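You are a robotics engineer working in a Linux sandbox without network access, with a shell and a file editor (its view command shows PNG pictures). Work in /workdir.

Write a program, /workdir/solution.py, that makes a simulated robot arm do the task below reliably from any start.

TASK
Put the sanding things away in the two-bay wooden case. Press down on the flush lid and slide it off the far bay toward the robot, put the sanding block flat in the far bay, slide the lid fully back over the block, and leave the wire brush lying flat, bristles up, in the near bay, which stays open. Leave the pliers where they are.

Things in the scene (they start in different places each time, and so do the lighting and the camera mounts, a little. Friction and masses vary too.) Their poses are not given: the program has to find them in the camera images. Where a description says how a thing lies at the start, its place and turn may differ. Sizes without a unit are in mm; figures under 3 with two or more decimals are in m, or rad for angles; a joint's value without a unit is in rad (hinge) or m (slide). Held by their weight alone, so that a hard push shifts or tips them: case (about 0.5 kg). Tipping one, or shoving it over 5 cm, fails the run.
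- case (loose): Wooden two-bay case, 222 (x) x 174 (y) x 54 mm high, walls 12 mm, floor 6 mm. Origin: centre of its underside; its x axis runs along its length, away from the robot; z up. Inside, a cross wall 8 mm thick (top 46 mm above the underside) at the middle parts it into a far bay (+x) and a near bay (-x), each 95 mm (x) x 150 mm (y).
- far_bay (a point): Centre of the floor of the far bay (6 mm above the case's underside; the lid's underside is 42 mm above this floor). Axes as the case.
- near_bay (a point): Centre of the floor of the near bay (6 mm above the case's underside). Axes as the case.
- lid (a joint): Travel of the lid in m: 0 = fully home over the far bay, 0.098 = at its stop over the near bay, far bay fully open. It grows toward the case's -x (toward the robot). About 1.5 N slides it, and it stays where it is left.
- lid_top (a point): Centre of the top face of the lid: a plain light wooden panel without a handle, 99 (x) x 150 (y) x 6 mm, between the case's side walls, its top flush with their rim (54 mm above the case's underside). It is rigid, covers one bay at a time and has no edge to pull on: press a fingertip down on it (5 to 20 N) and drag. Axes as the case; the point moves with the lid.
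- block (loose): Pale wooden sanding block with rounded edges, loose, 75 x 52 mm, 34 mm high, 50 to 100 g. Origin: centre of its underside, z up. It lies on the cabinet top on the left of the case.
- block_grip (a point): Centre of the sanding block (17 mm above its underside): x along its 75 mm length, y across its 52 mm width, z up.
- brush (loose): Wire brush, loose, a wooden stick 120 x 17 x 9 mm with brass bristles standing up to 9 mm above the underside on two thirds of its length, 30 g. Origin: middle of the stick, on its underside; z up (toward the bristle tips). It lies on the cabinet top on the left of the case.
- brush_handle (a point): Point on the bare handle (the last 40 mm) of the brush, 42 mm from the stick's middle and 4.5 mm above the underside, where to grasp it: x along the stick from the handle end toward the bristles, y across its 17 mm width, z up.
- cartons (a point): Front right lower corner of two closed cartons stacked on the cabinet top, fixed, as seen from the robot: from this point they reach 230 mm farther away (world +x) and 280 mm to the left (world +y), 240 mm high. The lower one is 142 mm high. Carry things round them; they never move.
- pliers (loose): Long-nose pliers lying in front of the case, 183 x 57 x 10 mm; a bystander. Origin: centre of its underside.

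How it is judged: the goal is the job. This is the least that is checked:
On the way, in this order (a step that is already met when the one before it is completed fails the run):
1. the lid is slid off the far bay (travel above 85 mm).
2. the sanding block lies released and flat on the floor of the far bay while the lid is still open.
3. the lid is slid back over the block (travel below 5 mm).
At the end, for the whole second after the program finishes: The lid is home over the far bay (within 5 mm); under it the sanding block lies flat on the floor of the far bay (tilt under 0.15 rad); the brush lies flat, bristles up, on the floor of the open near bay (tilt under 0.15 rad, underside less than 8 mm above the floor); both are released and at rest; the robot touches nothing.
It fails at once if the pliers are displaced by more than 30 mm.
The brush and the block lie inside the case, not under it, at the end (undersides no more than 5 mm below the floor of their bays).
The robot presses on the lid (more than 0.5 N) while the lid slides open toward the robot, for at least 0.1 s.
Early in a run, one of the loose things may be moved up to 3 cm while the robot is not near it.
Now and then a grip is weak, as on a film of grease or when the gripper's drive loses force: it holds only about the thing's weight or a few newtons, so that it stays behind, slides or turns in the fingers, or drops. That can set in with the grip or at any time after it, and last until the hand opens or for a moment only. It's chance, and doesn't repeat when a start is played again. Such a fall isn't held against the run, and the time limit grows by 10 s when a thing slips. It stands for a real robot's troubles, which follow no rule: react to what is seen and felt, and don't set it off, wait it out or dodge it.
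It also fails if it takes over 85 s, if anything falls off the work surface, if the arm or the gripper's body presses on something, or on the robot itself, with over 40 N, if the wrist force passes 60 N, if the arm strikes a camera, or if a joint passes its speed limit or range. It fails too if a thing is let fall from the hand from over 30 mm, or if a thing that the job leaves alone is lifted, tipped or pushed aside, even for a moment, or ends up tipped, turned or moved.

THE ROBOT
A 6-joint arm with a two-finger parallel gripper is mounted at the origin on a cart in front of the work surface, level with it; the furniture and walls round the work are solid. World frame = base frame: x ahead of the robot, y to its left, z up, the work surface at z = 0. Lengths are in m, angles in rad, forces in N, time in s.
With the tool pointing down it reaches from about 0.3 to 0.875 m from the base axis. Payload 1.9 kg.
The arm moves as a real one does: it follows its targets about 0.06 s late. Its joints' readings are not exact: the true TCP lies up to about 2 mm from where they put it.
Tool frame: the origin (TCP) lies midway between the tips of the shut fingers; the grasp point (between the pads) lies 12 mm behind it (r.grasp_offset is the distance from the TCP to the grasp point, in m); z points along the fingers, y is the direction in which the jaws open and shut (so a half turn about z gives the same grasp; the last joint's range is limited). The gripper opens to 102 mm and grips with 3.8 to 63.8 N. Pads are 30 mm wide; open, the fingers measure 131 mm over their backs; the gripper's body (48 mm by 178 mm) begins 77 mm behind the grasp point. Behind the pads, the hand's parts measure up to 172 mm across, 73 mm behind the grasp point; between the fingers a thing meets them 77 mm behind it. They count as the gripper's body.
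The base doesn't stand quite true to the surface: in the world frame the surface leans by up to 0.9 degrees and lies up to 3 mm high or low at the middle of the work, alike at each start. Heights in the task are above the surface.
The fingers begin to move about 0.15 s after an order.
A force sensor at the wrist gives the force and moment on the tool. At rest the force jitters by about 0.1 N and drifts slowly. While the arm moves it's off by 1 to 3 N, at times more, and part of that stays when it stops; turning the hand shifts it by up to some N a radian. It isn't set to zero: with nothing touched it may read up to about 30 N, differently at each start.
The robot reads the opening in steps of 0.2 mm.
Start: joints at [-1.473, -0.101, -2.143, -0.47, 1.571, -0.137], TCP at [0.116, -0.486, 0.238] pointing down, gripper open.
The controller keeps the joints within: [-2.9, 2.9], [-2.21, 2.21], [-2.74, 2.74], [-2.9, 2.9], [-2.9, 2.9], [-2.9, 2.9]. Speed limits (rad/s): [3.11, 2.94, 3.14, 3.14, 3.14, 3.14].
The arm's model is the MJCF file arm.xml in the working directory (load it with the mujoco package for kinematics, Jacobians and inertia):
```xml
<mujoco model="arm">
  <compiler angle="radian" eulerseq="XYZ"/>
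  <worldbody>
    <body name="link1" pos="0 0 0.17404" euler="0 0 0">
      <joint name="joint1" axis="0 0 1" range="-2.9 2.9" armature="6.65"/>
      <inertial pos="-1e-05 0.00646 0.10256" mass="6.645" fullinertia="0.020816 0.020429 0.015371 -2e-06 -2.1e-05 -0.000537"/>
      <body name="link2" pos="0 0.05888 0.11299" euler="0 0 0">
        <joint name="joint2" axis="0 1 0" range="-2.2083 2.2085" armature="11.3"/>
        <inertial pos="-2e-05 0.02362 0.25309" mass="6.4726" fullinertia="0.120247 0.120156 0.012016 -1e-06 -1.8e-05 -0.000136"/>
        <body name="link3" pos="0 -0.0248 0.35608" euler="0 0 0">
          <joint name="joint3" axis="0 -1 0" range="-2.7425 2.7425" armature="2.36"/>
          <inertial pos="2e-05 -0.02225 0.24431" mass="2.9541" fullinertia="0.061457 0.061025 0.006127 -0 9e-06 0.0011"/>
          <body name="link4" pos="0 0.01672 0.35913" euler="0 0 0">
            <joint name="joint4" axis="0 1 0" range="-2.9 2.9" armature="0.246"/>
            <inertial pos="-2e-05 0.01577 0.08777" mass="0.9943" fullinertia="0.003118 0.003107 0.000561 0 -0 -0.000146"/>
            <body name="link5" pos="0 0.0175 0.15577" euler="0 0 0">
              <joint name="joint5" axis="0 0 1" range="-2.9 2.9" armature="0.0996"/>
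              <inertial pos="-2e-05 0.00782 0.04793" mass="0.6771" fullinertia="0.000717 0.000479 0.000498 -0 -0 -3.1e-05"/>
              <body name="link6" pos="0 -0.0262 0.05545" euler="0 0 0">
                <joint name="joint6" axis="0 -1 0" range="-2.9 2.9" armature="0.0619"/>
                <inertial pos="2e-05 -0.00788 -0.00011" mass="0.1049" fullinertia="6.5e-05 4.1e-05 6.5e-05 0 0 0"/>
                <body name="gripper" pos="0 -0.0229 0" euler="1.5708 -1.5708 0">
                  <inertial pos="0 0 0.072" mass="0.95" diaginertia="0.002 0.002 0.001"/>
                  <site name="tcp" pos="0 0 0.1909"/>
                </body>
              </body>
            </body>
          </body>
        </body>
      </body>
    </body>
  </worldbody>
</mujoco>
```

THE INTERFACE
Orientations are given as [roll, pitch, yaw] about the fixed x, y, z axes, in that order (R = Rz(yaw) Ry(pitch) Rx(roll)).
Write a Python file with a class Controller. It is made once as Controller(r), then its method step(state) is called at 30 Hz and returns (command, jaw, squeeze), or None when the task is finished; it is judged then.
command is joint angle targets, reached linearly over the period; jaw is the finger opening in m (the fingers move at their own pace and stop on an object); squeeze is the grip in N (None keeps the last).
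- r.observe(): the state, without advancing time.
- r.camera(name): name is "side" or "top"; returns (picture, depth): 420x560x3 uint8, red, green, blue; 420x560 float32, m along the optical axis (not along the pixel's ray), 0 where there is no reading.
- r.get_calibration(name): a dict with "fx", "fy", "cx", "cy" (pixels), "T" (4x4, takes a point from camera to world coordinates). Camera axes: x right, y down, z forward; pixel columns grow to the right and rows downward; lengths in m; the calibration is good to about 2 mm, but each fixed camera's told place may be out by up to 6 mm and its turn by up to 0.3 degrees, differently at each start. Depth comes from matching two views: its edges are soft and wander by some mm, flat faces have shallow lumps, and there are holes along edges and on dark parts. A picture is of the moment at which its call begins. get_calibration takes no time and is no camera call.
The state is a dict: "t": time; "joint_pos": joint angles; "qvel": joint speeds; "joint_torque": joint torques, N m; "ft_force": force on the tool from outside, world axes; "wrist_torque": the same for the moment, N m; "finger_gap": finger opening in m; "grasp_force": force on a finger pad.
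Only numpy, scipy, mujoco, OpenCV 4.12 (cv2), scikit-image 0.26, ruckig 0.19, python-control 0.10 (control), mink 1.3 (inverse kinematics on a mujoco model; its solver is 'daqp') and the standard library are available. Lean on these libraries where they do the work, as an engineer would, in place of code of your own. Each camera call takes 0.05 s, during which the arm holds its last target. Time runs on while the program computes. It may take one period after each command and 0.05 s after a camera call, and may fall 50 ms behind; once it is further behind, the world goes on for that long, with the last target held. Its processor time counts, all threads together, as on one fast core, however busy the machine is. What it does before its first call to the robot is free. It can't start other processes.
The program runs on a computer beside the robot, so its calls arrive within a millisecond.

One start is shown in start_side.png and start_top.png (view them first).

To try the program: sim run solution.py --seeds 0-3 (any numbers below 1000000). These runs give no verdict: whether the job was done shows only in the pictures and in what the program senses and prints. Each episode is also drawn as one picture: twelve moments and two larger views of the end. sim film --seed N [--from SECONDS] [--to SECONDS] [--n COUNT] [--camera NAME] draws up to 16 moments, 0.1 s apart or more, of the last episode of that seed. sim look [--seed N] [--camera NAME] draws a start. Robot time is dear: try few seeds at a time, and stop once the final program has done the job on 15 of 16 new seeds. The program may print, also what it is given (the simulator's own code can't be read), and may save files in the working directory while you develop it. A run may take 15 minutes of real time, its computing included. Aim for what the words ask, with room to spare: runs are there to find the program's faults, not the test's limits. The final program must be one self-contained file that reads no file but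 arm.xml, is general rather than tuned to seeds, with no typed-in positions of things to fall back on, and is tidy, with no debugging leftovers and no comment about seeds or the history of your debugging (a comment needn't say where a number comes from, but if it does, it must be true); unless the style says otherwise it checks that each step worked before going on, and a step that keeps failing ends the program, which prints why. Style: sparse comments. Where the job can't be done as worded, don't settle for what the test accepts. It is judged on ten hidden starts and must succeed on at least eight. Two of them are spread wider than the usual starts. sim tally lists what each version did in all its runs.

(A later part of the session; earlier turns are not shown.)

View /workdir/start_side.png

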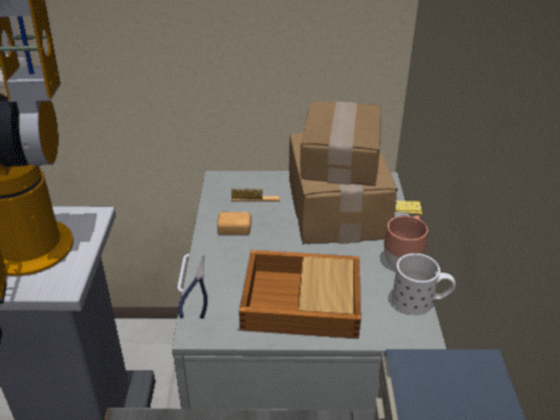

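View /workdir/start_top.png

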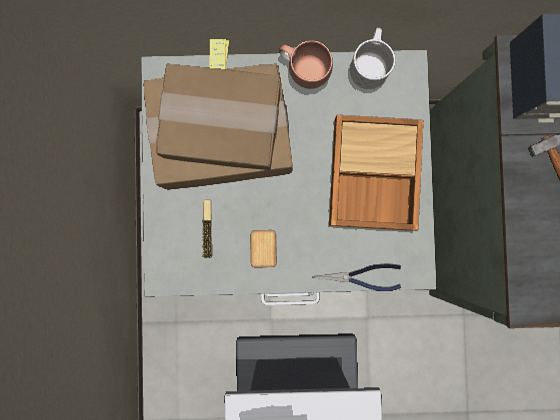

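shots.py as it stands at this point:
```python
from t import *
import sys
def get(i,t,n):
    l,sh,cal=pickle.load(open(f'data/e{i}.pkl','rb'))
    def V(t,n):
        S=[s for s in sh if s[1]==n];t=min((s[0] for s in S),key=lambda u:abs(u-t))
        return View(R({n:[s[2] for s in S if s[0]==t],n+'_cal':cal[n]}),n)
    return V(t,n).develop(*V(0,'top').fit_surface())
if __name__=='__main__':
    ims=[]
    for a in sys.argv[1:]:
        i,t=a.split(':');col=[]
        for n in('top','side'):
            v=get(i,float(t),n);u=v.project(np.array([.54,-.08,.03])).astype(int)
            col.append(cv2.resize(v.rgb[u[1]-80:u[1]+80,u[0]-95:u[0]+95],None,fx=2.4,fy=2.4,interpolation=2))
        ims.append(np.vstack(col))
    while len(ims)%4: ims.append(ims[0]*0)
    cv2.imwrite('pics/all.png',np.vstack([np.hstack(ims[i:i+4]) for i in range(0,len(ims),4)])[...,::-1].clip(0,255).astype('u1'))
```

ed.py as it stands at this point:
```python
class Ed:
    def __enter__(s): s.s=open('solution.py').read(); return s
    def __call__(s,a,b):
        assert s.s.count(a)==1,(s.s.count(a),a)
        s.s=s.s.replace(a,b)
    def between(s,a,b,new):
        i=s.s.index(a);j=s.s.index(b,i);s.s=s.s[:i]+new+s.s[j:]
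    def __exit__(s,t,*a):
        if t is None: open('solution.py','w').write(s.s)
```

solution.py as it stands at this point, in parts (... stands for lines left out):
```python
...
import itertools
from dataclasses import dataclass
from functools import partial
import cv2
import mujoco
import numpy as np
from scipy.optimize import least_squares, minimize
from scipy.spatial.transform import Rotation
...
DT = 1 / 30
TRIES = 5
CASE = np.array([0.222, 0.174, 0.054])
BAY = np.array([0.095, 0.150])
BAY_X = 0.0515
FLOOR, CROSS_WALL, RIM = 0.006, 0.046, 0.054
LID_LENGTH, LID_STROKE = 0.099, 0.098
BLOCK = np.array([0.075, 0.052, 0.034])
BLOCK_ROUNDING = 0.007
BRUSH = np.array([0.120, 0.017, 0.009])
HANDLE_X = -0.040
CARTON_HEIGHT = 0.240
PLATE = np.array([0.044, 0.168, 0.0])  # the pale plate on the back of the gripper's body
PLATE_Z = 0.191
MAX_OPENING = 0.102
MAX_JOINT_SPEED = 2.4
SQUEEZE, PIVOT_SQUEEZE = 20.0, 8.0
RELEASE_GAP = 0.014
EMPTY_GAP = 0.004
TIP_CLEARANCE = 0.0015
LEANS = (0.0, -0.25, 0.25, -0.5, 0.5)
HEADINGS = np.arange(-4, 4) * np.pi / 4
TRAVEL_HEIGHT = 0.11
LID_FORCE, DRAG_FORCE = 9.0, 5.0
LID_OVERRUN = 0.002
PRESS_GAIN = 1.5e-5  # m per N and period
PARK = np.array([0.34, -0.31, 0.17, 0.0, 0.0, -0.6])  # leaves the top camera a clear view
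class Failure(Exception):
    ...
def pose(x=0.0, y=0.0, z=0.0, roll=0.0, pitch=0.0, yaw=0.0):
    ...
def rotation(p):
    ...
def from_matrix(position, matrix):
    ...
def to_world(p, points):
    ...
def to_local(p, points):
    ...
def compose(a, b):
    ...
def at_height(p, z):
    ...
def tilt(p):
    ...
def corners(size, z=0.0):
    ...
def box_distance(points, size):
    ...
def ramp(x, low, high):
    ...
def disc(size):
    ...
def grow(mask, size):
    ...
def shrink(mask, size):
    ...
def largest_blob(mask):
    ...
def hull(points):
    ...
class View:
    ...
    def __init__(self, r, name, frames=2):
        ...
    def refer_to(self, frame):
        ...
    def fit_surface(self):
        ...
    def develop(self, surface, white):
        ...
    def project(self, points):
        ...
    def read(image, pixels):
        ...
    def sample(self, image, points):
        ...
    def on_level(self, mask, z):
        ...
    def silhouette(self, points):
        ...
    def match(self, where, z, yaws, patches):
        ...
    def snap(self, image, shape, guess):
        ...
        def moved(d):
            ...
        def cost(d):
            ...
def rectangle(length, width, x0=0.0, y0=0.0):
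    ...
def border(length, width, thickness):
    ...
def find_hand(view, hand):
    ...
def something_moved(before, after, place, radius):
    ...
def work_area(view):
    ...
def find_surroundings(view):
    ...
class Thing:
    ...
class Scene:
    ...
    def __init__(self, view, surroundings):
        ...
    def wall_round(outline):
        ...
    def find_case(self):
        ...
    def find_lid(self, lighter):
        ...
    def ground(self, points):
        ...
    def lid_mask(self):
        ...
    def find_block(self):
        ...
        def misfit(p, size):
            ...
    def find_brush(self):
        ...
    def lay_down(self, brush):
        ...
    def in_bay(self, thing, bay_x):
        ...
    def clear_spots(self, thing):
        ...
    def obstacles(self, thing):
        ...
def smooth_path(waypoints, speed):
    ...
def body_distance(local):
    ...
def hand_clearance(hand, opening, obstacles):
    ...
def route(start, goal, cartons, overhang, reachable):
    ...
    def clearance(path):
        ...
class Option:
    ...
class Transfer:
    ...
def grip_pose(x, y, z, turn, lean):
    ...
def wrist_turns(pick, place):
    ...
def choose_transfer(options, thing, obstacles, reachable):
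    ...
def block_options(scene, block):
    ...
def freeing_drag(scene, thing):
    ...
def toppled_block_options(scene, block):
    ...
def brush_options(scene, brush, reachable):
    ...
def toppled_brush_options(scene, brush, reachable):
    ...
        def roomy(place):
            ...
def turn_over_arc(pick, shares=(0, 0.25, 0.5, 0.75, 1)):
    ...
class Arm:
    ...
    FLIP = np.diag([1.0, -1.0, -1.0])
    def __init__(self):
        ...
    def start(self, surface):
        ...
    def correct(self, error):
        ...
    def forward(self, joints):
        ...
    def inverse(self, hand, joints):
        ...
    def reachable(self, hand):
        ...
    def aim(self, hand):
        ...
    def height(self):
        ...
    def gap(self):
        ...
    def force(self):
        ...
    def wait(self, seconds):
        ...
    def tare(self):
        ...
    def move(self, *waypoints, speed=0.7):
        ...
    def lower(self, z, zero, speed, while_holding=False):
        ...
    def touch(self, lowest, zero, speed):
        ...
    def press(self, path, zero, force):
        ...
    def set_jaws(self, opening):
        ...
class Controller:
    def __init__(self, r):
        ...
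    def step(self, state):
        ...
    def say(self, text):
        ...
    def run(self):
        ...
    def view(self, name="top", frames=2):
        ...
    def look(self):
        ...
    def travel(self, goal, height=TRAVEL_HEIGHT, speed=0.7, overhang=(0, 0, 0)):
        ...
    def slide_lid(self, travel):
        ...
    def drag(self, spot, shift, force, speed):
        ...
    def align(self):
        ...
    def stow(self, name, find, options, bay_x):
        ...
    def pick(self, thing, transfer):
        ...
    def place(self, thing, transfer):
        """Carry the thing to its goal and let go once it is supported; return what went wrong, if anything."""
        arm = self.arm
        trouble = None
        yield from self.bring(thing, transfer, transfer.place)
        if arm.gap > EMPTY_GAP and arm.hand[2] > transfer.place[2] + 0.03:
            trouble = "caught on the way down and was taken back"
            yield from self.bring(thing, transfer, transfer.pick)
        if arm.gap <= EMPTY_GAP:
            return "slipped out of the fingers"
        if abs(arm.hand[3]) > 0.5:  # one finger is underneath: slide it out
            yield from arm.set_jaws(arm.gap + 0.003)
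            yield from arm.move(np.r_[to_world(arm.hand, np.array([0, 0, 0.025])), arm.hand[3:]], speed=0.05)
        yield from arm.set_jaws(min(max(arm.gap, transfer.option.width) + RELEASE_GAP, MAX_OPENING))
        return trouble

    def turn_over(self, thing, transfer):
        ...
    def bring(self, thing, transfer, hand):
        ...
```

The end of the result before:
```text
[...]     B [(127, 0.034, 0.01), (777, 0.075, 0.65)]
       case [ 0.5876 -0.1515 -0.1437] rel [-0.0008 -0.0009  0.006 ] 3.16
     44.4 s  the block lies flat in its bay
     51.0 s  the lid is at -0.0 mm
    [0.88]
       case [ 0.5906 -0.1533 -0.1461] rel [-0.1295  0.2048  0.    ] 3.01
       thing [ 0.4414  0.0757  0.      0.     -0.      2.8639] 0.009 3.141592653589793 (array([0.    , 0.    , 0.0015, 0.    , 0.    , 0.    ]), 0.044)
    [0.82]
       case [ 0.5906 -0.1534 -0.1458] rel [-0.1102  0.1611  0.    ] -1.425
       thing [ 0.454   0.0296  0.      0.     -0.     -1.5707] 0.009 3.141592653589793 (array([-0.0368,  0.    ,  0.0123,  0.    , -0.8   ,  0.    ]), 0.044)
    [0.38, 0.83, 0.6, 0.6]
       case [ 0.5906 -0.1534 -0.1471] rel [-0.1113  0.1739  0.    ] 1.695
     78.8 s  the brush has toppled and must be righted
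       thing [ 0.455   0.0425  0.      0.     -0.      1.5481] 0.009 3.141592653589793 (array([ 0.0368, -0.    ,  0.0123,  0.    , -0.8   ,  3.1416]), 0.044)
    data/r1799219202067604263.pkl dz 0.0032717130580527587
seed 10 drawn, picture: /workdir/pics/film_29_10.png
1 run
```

```bash
cd /workdir; sed -i '/#DBG/d' solution.py; sim tally; cat > st.py <<'E'
from shots import *
np.set_printoptions(precision=3,suppress=True,linewidth=200)
l=pickle.load(open('data/e3.pkl','rb'))[0]
print([(round(s['t'],2),round(s['ft_force'][2]-l[0]['ft_force'][2]),s['stack'][3:5]) for s in l if s['ft_force'][2]-l[0]['ft_force'][2]>18])
rng=np.random.default_rng(0)
v=get(3,99,'top');sc=Scene(v,find_surroundings(get(3,0,'top')));A=Arm();A.frame=pose();A.joints=np.array([-.9,-.1,-2.3,-.6,1.57,0]);n=0;bad=0;mx=0;Ts=[];alt=0
while n<200:
    sc.case=pose(rng.uniform(.52,.69),rng.uniform(-.2,-.09),yaw=rng.uniform(-.45,.45));k=n%2;sc.lid_x=.0495-(0 if k else .098)
    if box_distance(to_local(sc.case,sc.cartons),CASE).min()<.012: continue
    th=Thing(pose(rng.uniform(.39,.54),rng.uniform(-.04,.3),yaw=rng.uniform(-3.14,3.14)),BRUSH if k else BLOCK,np.zeros_like(sc.free));O=sc.obstacles(th)
    if box_distance(to_local(th.pose,O),th.size+[0,0,.2]).min()<.015 or to_world(th.pose,corners(th.size))[:,0].min()<.35: continue
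    n+=1;t0=time.process_time()
    T=choose_transfer(brush_options(sc,th,A.reachable) if k else block_options(sc,th),th,O,A.reachable)
    try:
        if T is None: raise Failure('no grip, drag=%s'%(freeing_drag(sc,th) is not None))
        tip=to_local(T.pick,to_world(th.pose,th.size*[.5,0,0]));H=lambda p,z=.11:at_height(p,z);lid=compose(sc.case,pose(.05,0,.11))
        for j,(a,b,o) in enumerate(((PARK,H(T.pick),0),(H(T.pick,.09),H(T.place,.09),tip),(H(T.place),PARK,0),(H(T.pick),PARK,0),(PARK,lid,0))):
            w=route(a,b,sc.cartons,o,A.reachable);q=np.r_[np.arctan2(a[1],a[0]),A.joints[1:5],np.arctan2(a[1],a[0])-a[5]];Q=[]
            for h in smooth_path(w,.7):
                q=A.inverse(h,q);Q.append(q)
                if q is None: raise Failure('ik')
            mx=max(mx,abs(np.diff(Q,axis=0)).max()*30)
    except Failure as f: bad+=1;print(k,f,T and j,sc.case[[0,1,5]],th.pose[[0,1,5]],T and (T.pick,T.place))
    Ts.append(time.process_time()-t0)
print(bad,mx,max(Ts))
E
OMP_NUM_THREADS=1 python st.py
```

```text
version 1, probe.py: 12 runs, on seeds 0-11; peak wrist force 0 N, highest fall 0 mm, largest shift of a thing to be left alone 0 mm
version 2, probe2.py: 1 runs, on seeds 0; peak wrist force 1 N, highest fall 0 mm, largest shift of a thing to be left alone 0 mm
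version 3, dev.py: 1 runs, on seeds 0; peak wrist force 49 N, highest fall 0 mm, largest shift of a thing to be left alone 0 mm
version 4, dev.py: 5 runs, on seeds 1-5; peak wrist force 21 N, highest fall 0 mm, largest shift of a thing to be left alone 0 mm
version 5, dev.py: 4 runs, on seeds 6-9; peak wrist force 22 N, highest fall 68 mm, largest shift of a thing to be left alone 2 mm
version 6, dev.py: 1 runs, on seeds 8; peak wrist force 22 N, highest fall 65 mm, largest shift of a thing to be left alone 0 mm
version 7, dev.py: 1 runs, on seeds 10; peak wrist force 10 N, highest fall 0 mm, largest shift of a thing to be left alone 0 mm
version 8, dev.py: 3 runs, on seeds 3,8,11; peak wrist force 37 N, highest fall 48 mm, largest shift of a thing to be left alone 0 mm
version 9, dev.py: 1 runs, on seeds 10; peak wrist force 19 N, highest fall 1 mm, largest shift of a thing to be left alone 0 mm
The program as it stands hasn't run.
[(48.56, 24, ['set_jaws', 'wait']), (48.59, 39, ['set_jaws', 'wait']), (48.62, 37, ['set_jaws', 'wait']), (48.66, 32, ['set_jaws', 'wait']), (48.69, 32, ['set_jaws', 'wait']), (48.73, 33, ['set_jaws', 'wait']), (48.76, 33, ['set_jaws', 'wait']), (48.79, 34, ['move', 'aim']), (48.83, 34, ['move', 'aim']), (48.86, 34, ['move', 'aim']), (48.89, 34, ['move', 'aim']), (48.92, 32, ['move', 'aim']), (48.96, 29, ['move', 'aim']), (48.99, 23, ['move', 'aim'])]
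1 no grip, drag=True None [ 0.569 -0.136  0.049] [ 0.511  0.151 -1.329] None
1 no grip, drag=True None [ 0.631 -0.17   0.182] [0.532 0.003 2.291] None
1 no grip, drag=True None [ 0.573 -0.17   0.327] [ 0.522  0.134 -0.978] None
1 no grip, drag=False None [ 0.663 -0.153  0.432] [0.536 0.131 1.592] None
1 no grip, drag=True None [ 0.672 -0.136 -0.414] [0.497 0.153 2.047] None
1 no grip, drag=True None [ 0.524 -0.182  0.345] [ 0.508  0.149 -1.743] None
1 no grip, drag=True None [ 0.536 -0.199 -0.159] [0.539 0.05  2.077] None
1 no grip, drag=True None [ 0.544 -0.198 -0.059] [ 0.504  0.169 -1.104] None
1 no grip, drag=True None [ 0.64  -0.15   0.271] [ 0.515  0.22  -1.613] None
1 no grip, drag=True None [ 0.536 -0.173  0.274] [0.516 0.092 1.973] None
1 no grip, drag=True None [ 0.548 -0.168  0.163] [0.496 0.191 1.681] None
1 no grip, drag=True None [ 0.604 -0.152  0.092] [ 0.518  0.059 -1.46 ] None
1 no grip, drag=True None [ 0.607 -0.145 -0.231] [0.514 0.107 2.169] None
1 no grip, drag=True None [ 0.622 -0.184 -0.121] [ 0.519  0.119 -1.025] None
1 no grip, drag=True None [ 0.674 -0.123 -0.264] [0.535 0.076 2.036] None
1 no grip, drag=True None [ 0.676 -0.122 -0.15 ] [ 0.529  0.07  -1.131] None
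16 2.632430499784041 0.707467590000002
```

```bash
cd /workdir; python - <<'E'
from ed import Ed
with Ed() as e:
    e("            yield from arm.set_jaws(arm.gap + 0.003)\n","            yield from arm.aim(arm.hand + pose(z=0.0012))\n            yield from arm.set_jaws(arm.gap + 0.003)\n")
E
awk 'length>120{print FILENAME": "FNR}' solution.py; wc -l solution.py; sed -n '195,400p' solution.py; sed -n '/^# The job/,$p' solution.py
```

```bash
cd /workdir; sim run solution.py --seeds 100-105
```

```text
971 solution.py
        x, y = np.mgrid[low[0]:high[0]:step, low[1]:high[1]:step]
        maps = [self.sample(image, np.dstack([x, y, np.full_like(x, z)])) for image, _, _ in patches]
        dx, dy = step * np.mgrid[-52:53, -52:53]
        best, best_score = pose(), -np.inf
        for yaw in yaws:
            along, across = np.cos(yaw) * dx + np.sin(yaw) * dy, np.cos(yaw) * dy - np.sin(yaw) * dx
            score = 0
            for image, (_, weight, shape) in zip(maps, patches):
                kernel = shape(along, across).astype(np.float32)
                score += cv2.filter2D(image, -1, kernel * weight / kernel.sum(), borderType=cv2.BORDER_CONSTANT)
            if score.max() > best_score:
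                best, best_score = pose(x.flat[score.argmax()], y.flat[score.argmax()], yaw=yaw), score.max()
        return best, best_score

    def snap(self, image, shape, guess):
        """Shift and turn a convex shape until the image falls most steeply across its outline."""
        def moved(d):
            return guess + pose(d[0] / 1000, d[1] / 1000, yaw=d[2] / 100)

        def cost(d):
            outline = hull(self.project(to_world(moved(d), shape)))
            edges = np.roll(outline, -1, axis=0) - outline
            lengths = np.linalg.norm(edges, axis=1)
            outward = (edges[:, ::-1] * [1, -1] / lengths[:, None])[:, None]
            spots = outline[:, None] + edges[:, None] * np.linspace(0.04, 0.96, 40)[:, None]
            fall = self.read(image, spots - outward) - self.read(image, spots + outward)
            return -np.average(fall.mean(axis=1), weights=lengths)

        simplex = np.vstack([np.zeros(3), 2 * np.eye(3)]) - 0.5
        fit = minimize(cost, np.zeros(3), method="Nelder-Mead",
                       options=dict(initial_simplex=simplex, xatol=0.1, fatol=1e-3, maxfev=150))
        return moved(fit.x), -fit.fun


def rectangle(length, width, x0=0.0, y0=0.0):
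    return lambda x, y: (np.abs(x - x0) <= length / 2) & (np.abs(y - y0) <= width / 2)


def border(length, width, thickness):
    outer, inner = rectangle(length + 2 * thickness, width + 2 * thickness), rectangle(length, width)
    return lambda x, y: outer(x, y) & ~inner(x, y)


def find_hand(view, hand):
    """Return how far from its believed place the camera sees the hand, or None."""
    plate = compose(hand, pose(z=PLATE_Z))
    raised = ~(view.height < plate[2] - 0.06)
    grey = 1 - ramp(view.warmth, 0.0, 0.6)
    near = view.silhouette(to_world(plate, corners(PLATE)))
    guess, _ = view.match(near, plate[2], [plate[5]], [(grey * raised, 1, rectangle(*PLATE[:2])),
                                                       (grey, -1, border(*PLATE[:2], 0.004))])
    seen, contrast = view.snap(grey, corners(PLATE), np.r_[guess[:2], plate[2:]])
    error = seen[:2] - plate[:2]
    return error if contrast > 0.2 and np.linalg.norm(error) < 0.02 else None


def something_moved(before, after, place, radius):
    """Whether wood now covers a part of the cabinet top near the place that was bare."""
    bare = shrink(before.wood < 0.2, 3) & (np.abs(before.height) < 0.03)
    near = np.linalg.norm(before.points[..., :2] - place[:2], axis=-1) < radius
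    arm = grow(after.height > 0.08, 17)
    return np.count_nonzero(bare & near & ~arm & (after.wood > 0.8)) > 25


def work_area(view):
    """Mask of the rectangle that the cabinet top fills."""
    top = largest_blob(shrink(view.grey & grow(np.abs(view.height) < 0.015, 3), 7))
    top = largest_blob(shrink(view.grey & grow(top, 19), 3))
    box = cv2.boxPoints(cv2.minAreaRect(view.on_level(top, 0.0)[:, :2].astype(np.float32)))
    return grow(view.silhouette(np.c_[box, np.zeros(4)]), 3)


def find_surroundings(view):
    """Points on the walls and furniture round the cabinet."""
    points = view.points[~work_area(view) & (view.height > 0.05) & (view.height < 0.4)][::37]
    return points[points[:, 0] > 0.25]


@dataclass
class Thing:
    pose: np.ndarray  # middle of the underside; x along the longer side as it lies
    size: np.ndarray
    mask: np.ndarray
    rolled: float = 0.0  # how far it has rolled about x from lying flat and right side up


class Scene:
    """What one look from the top camera shows."""

    def __init__(self, view, surroundings):
        self.view, self.surroundings = view, surroundings
        self.area = work_area(view)
        stack = largest_blob(grow(self.area & (view.height > 0.125) & (view.warmth > 0.05), 5))
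        self.cartons = self.wall_round(hull(view.points[stack & (view.height > 0.09)][:, :2]))
        self.free = self.area & ~grow(stack | view.silhouette(self.cartons * [1, 1, 0]), 9)
        self.case = self.find_case()
        self.case_mask = view.silhouette(to_world(self.case, corners(CASE, RIM / 2)))
        self.free |= self.case_mask
        rim = [[x, y, RIM] for x in np.linspace(-0.1, 0.1, 30) for y in (-0.081, 0.081)]
        hue, warmth = (np.median(view.sample(image, to_world(self.case, np.array(rim))))
                       for image in (view.hue, view.warmth))
        self.pale = view.wood * ramp(view.hue - hue, 1.0, 4.5)
        self.travel = self.find_lid(np.maximum(self.pale, ramp(warmth - view.warmth, 0.06, 0.2)))
        self.lid_x = LID_LENGTH / 2 - self.travel

    @staticmethod
    def wall_round(outline):
        ring = np.vstack([np.linspace(a, b, int(np.linalg.norm(b - a) / 0.01) + 1, endpoint=False)
                          for a, b in zip(outline, np.roll(outline, -1, axis=0))])
        return np.vstack([np.c_[ring, np.full(len(ring), z)] for z in np.linspace(0.01, CARTON_HEIGHT, 9)])

    def find_case(self):
        view = self.view
        rim = view.wood * (np.abs(view.height - RIM) < 0.02) * grow(self.area, 25)
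        guess, score = view.match(shrink(rim > 0.5, 3), RIM, np.arange(-1.0, 1.01, 0.05),
                                  [(rim, 1, border(*(CASE[:2] - 0.024), 0.012)),
                                   (view.wood, -0.5, border(*CASE[:2], 0.009))])
        case, contrast = view.snap(view.warmth, corners(CASE, RIM / 2), guess)
        if score < 0.35 or contrast < 0.2:
            raise Failure("the case cannot be found")
        return case

    def find_lid(self, lighter):
        step = 0.0005
        x, y = np.mgrid[-0.106:0.106:step, -0.066:0.066:0.003]
        spots = to_world(self.case, np.dstack([x, y, np.full_like(x, RIM)]))
        level = grow(self.view.height > RIM - 0.008, 5)
        profile = self.view.sample(lighter * level, spots).mean(axis=1)
        cover = np.convolve(profile, np.ones(round(LID_LENGTH / step)), "valid")
        return -x[cover.argmax(), 0]

    def ground(self, points):
        """Height of the case, or of the cabinet top, under the points."""
        x, y, _ = np.moveaxis(to_local(self.case, points), -1, 0)
        return np.select([rectangle(LID_LENGTH, BAY[1], self.lid_x)(x, y),
                          rectangle(*BAY, BAY_X)(np.abs(x), y),
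                          rectangle(*BAY)(x, y),
                          rectangle(*CASE[:2])(x, y)], [RIM, FLOOR, CROSS_WALL, RIM], 0.0)

    def lid_mask(self):
        lid = corners([LID_LENGTH, BAY[1], 0], RIM) + [self.lid_x, 0, 0]
        return grow(self.view.silhouette(to_world(self.case, lid)), 3)

    def find_block(self):
        view = self.view
        mask = self.free & (self.pale > 0.5) & ~(view.height > 0.14)
        mask &= ~self.lid_mask() | (view.height > RIM + 0.015)
        mask = shrink(grow(mask, 3), 3)
        core = largest_blob(shrink(mask, 13) & (view.height > 0.02))
        if core.sum() < 15:
            raise Failure("the sanding block cannot be found")
        mask &= grow(core, 19)
        points = view.points[shrink(mask, 7) & np.isfinite(view.height)][::3]
        angles = np.arange(32) * np.pi / 16
        directions = np.array([np.cos(angles), np.sin(angles)])
        extent = (np.argwhere(mask)[:, ::-1] @ directions).max(axis=0)
        middle = points.mean(axis=0)
        pixel = (view.eye[2] - middle[2]) / view.focal[0]
        underside = np.array(list(itertools.product(*[np.linspace(-0.5, 0.5, 9)] * 2, [-0.5])))

        def misfit(p, size):
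            inner = size - 2 * BLOCK_ROUNDING
            outline = (view.project(to_world(p, corners(inner))) @ directions).max(axis=0)
            base = to_world(p, underside * inner)
            hover = (base[:, 2] - self.ground(base)).min() - BLOCK_ROUNDING
            return np.r_[(outline - extent) * pixel + BLOCK_ROUNDING, 2 * hover,
                         0.25 * (box_distance(to_local(p, points), inner) - BLOCK_ROUNDING)]

        axis = np.linalg.eigh(np.cov(view.on_level(mask, middle[2])[:, :2].T))[1][:, 1]
        fits = []
        for order, turn in itertools.product(([0, 1, 2], [0, 2, 1], [1, 2, 0]), (0, np.pi / 2)):
            size = BLOCK[order]
            guess = pose(*middle, yaw=np.arctan2(axis[1], axis[0]) + turn) - pose(z=size[2] / 2)
            fit = least_squares(misfit, guess, args=(size,), x_scale=[0.03] * 3 + [1] * 3, max_nfev=12, ftol=1e-2)
            fits.append((fit.cost * (1 + tilt(fit.x)) + (tilt(fit.x) > 0.9), fit.x, size))
        _, centre, size = min(fits, key=lambda fit: fit[0])
        block = compose(centre, pose(z=-size[2] / 2))
        support = min((0.0, FLOOR, RIM), key=lambda z: abs(z - self.ground(block[:3])))
        if tilt(block) < 0.3 and abs(block[2] - support) < 0.009:
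            block = pose(*centre[:2], support, yaw=block[5])
        return Thing(block, size, mask, 0.0 if size[2] == BLOCK[2] else np.pi / 2)

    def find_brush(self):
        view = self.view
        pale = self.pale * (self.free & ~(view.height > 0.14))
        shade = np.log(view.rgb.max(axis=-1) + 1)
        speckle = ramp(cv2.medianBlur(cv2.blur(np.abs(shade - cv2.medianBlur(shade, 3)), (3, 3)), 5), 0.04, 0.1)
        dark = pale * np.maximum(speckle, 1 - ramp(cv2.blur(view.value, (3, 3)), 0.5, 0.8))
        light = pale * ramp(view.value, 0.35, 0.85) * ~self.lid_mask()
        pale = np.where(self.lid_mask(), dark, pale)
        where = shrink(pale > 0.5, 3)
        yaws = np.arange(-np.pi, np.pi, 0.1)
        alone = (self.pale * ~self.lid_mask(), -0.6, border(BRUSH[0] + 0.006, 0.05, 0.008))
        looks = {0.0: [(dark, 0.6, rectangle(0.08, BRUSH[1], 0.02)), (light, 0.4, rectangle(0.04, BRUSH[1], HANDLE_X))],
                 np.pi: [(light, 0.9, rectangle(*BRUSH[:2])), (dark, -0.6, rectangle(BRUSH[0], 0.03))]}
        for side in (-1, 1):
            looks[side * np.pi / 2] = [(dark, 0.4, rectangle(0.08, 0.012, 0.02, -side * 0.013)),
                                       (light, 0.6, rectangle(BRUSH[0], 0.008))]
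        matches = []
        for rolled, patches in looks.items():
            matches.append((*view.match(where, 0.015, yaws, patches + [alone]), rolled))
            if matches[0][1] > 0.75:
                break
            if len(matches) == 2:
                where = view.silhouette(to_world(max(matches, key=lambda match: match[1])[0], corners(BRUSH)))
        seen, score, rolled = max(matches, key=lambda match: match[1])
# The job

class Controller:
    def __init__(self, r):
        self.r = r
        self.arm = Arm()
        self.surface = self.white = self.surroundings = self.scene = self.side = None
        self.aligned = False
        self.job = self.run()

    def step(self, state):
        self.arm.state = state
        try:
            next(self.job)
        except StopIteration:
            return None
        except Failure as failure:
            self.say(f"giving up: {failure}")
            return None
        return self.arm.joints, self.arm.jaw, self.arm.squeeze

    def say(self, text):
        print(f"{self.arm.state['t']:5.1f} s  {text}")

    def run(self):
        view = View(self.r, "top")
        self.surface, self.white = view.fit_surface()
        self.surroundings = find_surroundings(view.develop(self.surface, self.white))
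        self.arm.start(self.surface)
        self.arm.jaw = 0.0
        yield from self.look()
        yield from self.slide_lid(LID_STROKE)
        yield from self.stow("block", Scene.find_block, block_options, BAY_X)
        yield from self.slide_lid(0.0)
        yield from self.stow("brush", Scene.find_brush, partial(brush_options, reachable=self.arm.reachable), -BAY_X)
        yield from self.slide_lid(0.0)
        self.say("done")

    def view(self, name="top", frames=2):
        return View(self.r, name, frames).develop(self.surface, self.white)

    def look(self):
        yield from self.travel(PARK) if self.scene else self.arm.move(PARK)
        self.side = self.view("side", 1)
        self.scene = Scene(self.view(), self.surroundings)

    def travel(self, goal, height=TRAVEL_HEIGHT, speed=0.7, overhang=(0, 0, 0)):
        start, end = (at_height(p, max(p[2], height)) for p in (self.arm.hand, goal))
        waypoints = route(start, end, self.scene.cartons, overhang, self.arm.reachable)
        yield from self.arm.move(*waypoints, goal, speed=speed)

    def slide_lid(self, travel):
        for attempt in itertools.count():
            if abs(self.scene.travel - travel) < 0.003:
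                self.say(f"the lid is at {1000 * self.scene.travel:.1f} mm")
                return
            if attempt == TRIES:
                raise Failure(f"the lid sticks at {1000 * self.scene.travel:.0f} mm")
            distance = self.scene.travel - travel
            shift = rotation(self.scene.case)[:2, 0] * (distance + np.sign(distance) * LID_OVERRUN)
            lid = compose(self.scene.case, pose(self.scene.lid_x, 0, RIM))
            felt_at = yield from self.drag(lid, shift, LID_FORCE, 0.015)
            if felt_at is not None:
                self.arm.correct([0, 0, RIM - felt_at])
                if not self.aligned:
                    yield from self.align()
            yield from self.look()

    def drag(self, spot, shift, force, speed):
        """Press the shut fingertips on a spot and drag it; return the height at which it was felt, or None."""
        arm = self.arm
        arm.jaw = 0.0
        margin = 0.009 if self.aligned else 0.016
        yield from self.travel(spot + pose(z=margin))
        zero = yield from arm.tare()
        if something_moved(self.side, self.view("side", 1), self.scene.case, 0.15):
            self.say("the case has moved since the last look")
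            return None
        if (yield from arm.touch(spot[2] - margin, zero, speed)):
            yield from arm.press([arm.hand] * 12, zero, force)
        if arm.force[2] - zero[2] < force / 3:
            self.say("the fingertips found nothing to press on")
            return None
        felt_at = arm.height
        yield from arm.press(smooth_path([arm.hand, arm.hand + pose(*shift)], 0.1), zero, force)
        yield from arm.wait(0.1)
        yield from arm.move(at_height(arm.hand, TRAVEL_HEIGHT))
        return felt_at

    def align(self):
        """Remove the camera's mounting error by looking at the hand."""
        yield from self.arm.wait(0.2)
        error = find_hand(self.view(), self.arm.hand)
        self.aligned = error is not None
        if self.aligned:
            self.arm.correct(error)
            self.say(f"camera offset {np.round(1000 * error, 1)} mm")
        else:
            self.say("the hand is not recognised; keeping the told camera pose")

    def stow(self, name, find, options, bay_x):
        for attempt in itertools.count():
            thing = find(self.scene)
            if self.scene.in_bay(thing, bay_x):
                self.say(f"the {name} lies flat in its bay")
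                return
            if attempt == TRIES:
                raise Failure(f"the {name} is not in its bay after {TRIES} tries")
            if thing.rolled:
                self.say(f"the {name} has toppled and must be righted")
            transfer = choose_transfer(options(self.scene, thing), thing, self.scene.obstacles(thing),
                                       self.arm.reachable)
            if transfer:
                put_down = self.turn_over if transfer.option.turn_over else self.place
                trouble = (yield from self.pick(thing, transfer)) or (yield from put_down(thing, transfer))
                if trouble:
                    self.say(f"the {name} {trouble}")
            elif drag := freeing_drag(self.scene, thing):
                self.say(f"dragging the {name} clear to make room for the fingers")
                yield from self.drag(*drag, DRAG_FORCE, 0.008)
            else:
                raise Failure(f"there is no room to grip the {name}")
            yield from self.look()

    def pick(self, thing, transfer):
        """Grip the thing; return what went wrong, if anything."""
        arm = self.arm
        arm.jaw = transfer.opening
        arm.squeeze = PIVOT_SQUEEZE if transfer.option.turn_over else SQUEEZE
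        z = transfer.pick[2]
        yield from self.travel(at_height(transfer.pick, max(TRAVEL_HEIGHT, z + 0.06)))
        zero = yield from arm.tare()
        if something_moved(self.side, self.view("side", 1), thing.pose, 0.1):
            return "has moved since the last look"
        if not (yield from arm.lower(z + 0.005, zero, 0.16)):
            return "could not be reached"
        # The camera's heights are too rough for a thin thing, so feel for what it lies on.
        if thing.size[2] < 0.02 and tilt(thing.pose) < 0.05:
            yield from arm.touch(z - 0.007, zero, 0.004)
            z = arm.hand[2] + TIP_CLEARANCE
        yield from arm.move(at_height(arm.hand, z), speed=0.1)
        yield from arm.set_jaws(0.0)
        if abs(arm.gap - transfer.option.width) > 0.005:
            yield from arm.set_jaws(transfer.opening)
            return "was not gripped squarely"
        return None

    def place(self, thing, transfer):
        """Carry the thing to its goal and let go once it is supported; return what went wrong, if anything."""
        arm = self.arm
        trouble = None
        yield from self.bring(thing, transfer, transfer.place)
        if arm.gap > EMPTY_GAP and arm.hand[2] > transfer.place[2] + 0.03:
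            trouble = "caught on the way down and was taken back"
            yield from self.bring(thing, transfer, transfer.pick)
        if arm.gap <= EMPTY_GAP:
            return "slipped out of the fingers"
        if abs(arm.hand[3]) > 0.5:  # one finger is underneath: slide it out
            yield from arm.aim(arm.hand + pose(z=0.0012))
            yield from arm.set_jaws(arm.gap + 0.003)
            yield from arm.move(np.r_[to_world(arm.hand, np.array([0, 0, 0.025])), arm.hand[3:]], speed=0.05)
        yield from arm.set_jaws(min(max(arm.gap, transfer.option.width) + RELEASE_GAP, MAX_OPENING))
        return trouble

    def turn_over(self, thing, transfer):
        arm = self.arm
        arc = turn_over_arc(transfer.pick, np.sin(np.linspace(0, np.pi / 2, 60)) ** 2)
        above = arc[0][2] + 0.02
        yield from arm.move(at_height(arm.hand, above), np.r_[arm.hand[:2], above, arc[0][3:]], arc[0], speed=0.3)
        for hand in arc:
            yield from arm.aim(hand)
            if arm.gap <= EMPTY_GAP:
                return "slipped while being turned over"
        yield from arm.set_jaws(thing.size[1] + RELEASE_GAP)
        return None

    def bring(self, thing, transfer, hand):
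        arm = self.arm
        # High enough to clear the rim even if the thing slides down to the fingertips.
        height = RIM + 0.012 + max(thing.size[2], transfer.option.grip[2] + 0.008)
        height = max(height, transfer.pick[2] + 0.03)
        tip = to_local(transfer.pick, to_world(thing.pose, thing.size * [0.5, 0, 0]))
        yield from self.travel(at_height(hand, height), height, 0.45, tip)
        zero = yield from arm.tare()
        if arm.gap > EMPTY_GAP:
            yield from arm.lower(hand[2] + 0.005, zero, 0.1, while_holding=True)
        if arm.gap > EMPTY_GAP:
            yield from arm.touch(hand[2] - 0.006, zero, 0.01)
```

```text
seed 100: ran (39.4 s, 2.02 s of it while the program computed)
  peaks (forces smoothed over 0.04 s; joint_speed as a share of its limit): {'wrist_N': 16.05, 'joint_speed': 0.61}
  printed:
      7.3 s  camera offset [-1.5 -8.5] mm
      8.5 s  the lid is at 98.5 mm
     18.4 s  the block lies flat in its bay
     25.2 s  the lid is at 1.0 mm
     37.4 s  the brush lies flat in its bay
     37.4 s  the lid is at 1.0 mm
     37.4 s  done
seed 101: ran (40.06 s, 2.48 s of it while the program computed)
  peaks (forces smoothed over 0.04 s; joint_speed as a share of its limit): {'wrist_N': 16.81, 'joint_speed': 0.64}
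  printed:
      7.1 s  camera offset [ 1.6 -1.7] mm
      8.3 s  the lid is at 98.5 mm
     18.8 s  the block lies flat in its bay
     25.5 s  the lid is at -0.0 mm
     38.0 s  the brush lies flat in its bay
     38.0 s  the lid is at -0.0 mm
     38.0 s  done
seed 102: ran (39.88 s, 1.93 s of it while the program computed)
  peaks (forces smoothed over 0.04 s; joint_speed as a share of its limit): {'wrist_N': 15.88, 'joint_speed': 0.61}
  printed:
      7.9 s  camera offset [6.2 3.4] mm
      9.0 s  the lid is at 98.0 mm
     19.8 s  the block lies flat in its bay
     26.5 s  the lid is at 0.5 mm
     37.9 s  the brush lies flat in its bay
     37.9 s  the lid is at 0.5 mm
     37.9 s  done
seed 103: ran (40.26 s, 2.21 s of it while the program computed)
  peaks (forces smoothed over 0.04 s; joint_speed as a share of its limit): {'wrist_N': 11.12, 'joint_speed': 0.69}
  printed:
      7.5 s  camera offset [ 0.1 10.3] mm
      8.7 s  the lid is at 98.0 mm
     18.7 s  the block lies flat in its bay
     25.5 s  the lid is at 0.5 mm
     38.2 s  the brush lies flat in its bay
     38.2 s  the lid is at 0.5 mm
     38.2 s  done
seed 104: stopped at 29.07 s: the force at the wrist passed 60 N (29.07 s, 1.49 s of it while the program computed)
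  peaks (forces smoothed over 0.04 s; joint_speed as a share of its limit): {'wrist_N': 60.8, 'joint_speed': 0.49}
  printed:
      7.7 s  camera offset [-5.   0.9] mm
      8.7 s  the lid is at 98.5 mm
     18.6 s  the block lies flat in its bay
     25.3 s  the lid is at 0.5 mm
seed 105: ran (40.57 s, 1.78 s of it while the program computed)
  peaks (forces smoothed over 0.04 s; joint_speed as a share of its limit): {'wrist_N': 15.04, 'joint_speed': 0.61}
  printed:
      7.6 s  camera offset [3.9 8.6] mm
      8.8 s  the lid is at 98.0 mm
     19.9 s  the block lies flat in its bay
     26.8 s  the lid is at 0.5 mm
     38.6 s  the brush lies flat in its bay
     38.6 s  the lid is at 0.5 mm
     38.6 s  done
seed 100 drawn, picture: /workdir/pics/film_35_100.png
seed 101 drawn, picture: /workdir/pics/film_35_101.png
seed 102 drawn, picture: /workdir/pics/film_35_102.png
seed 103 drawn, picture: /workdir/pics/film_35_103.png
seed 104 drawn, picture: /workdir/pics/film_35_104.png
seed 105 drawn, picture: /workdir/pics/film_35_105.png
6 run
```

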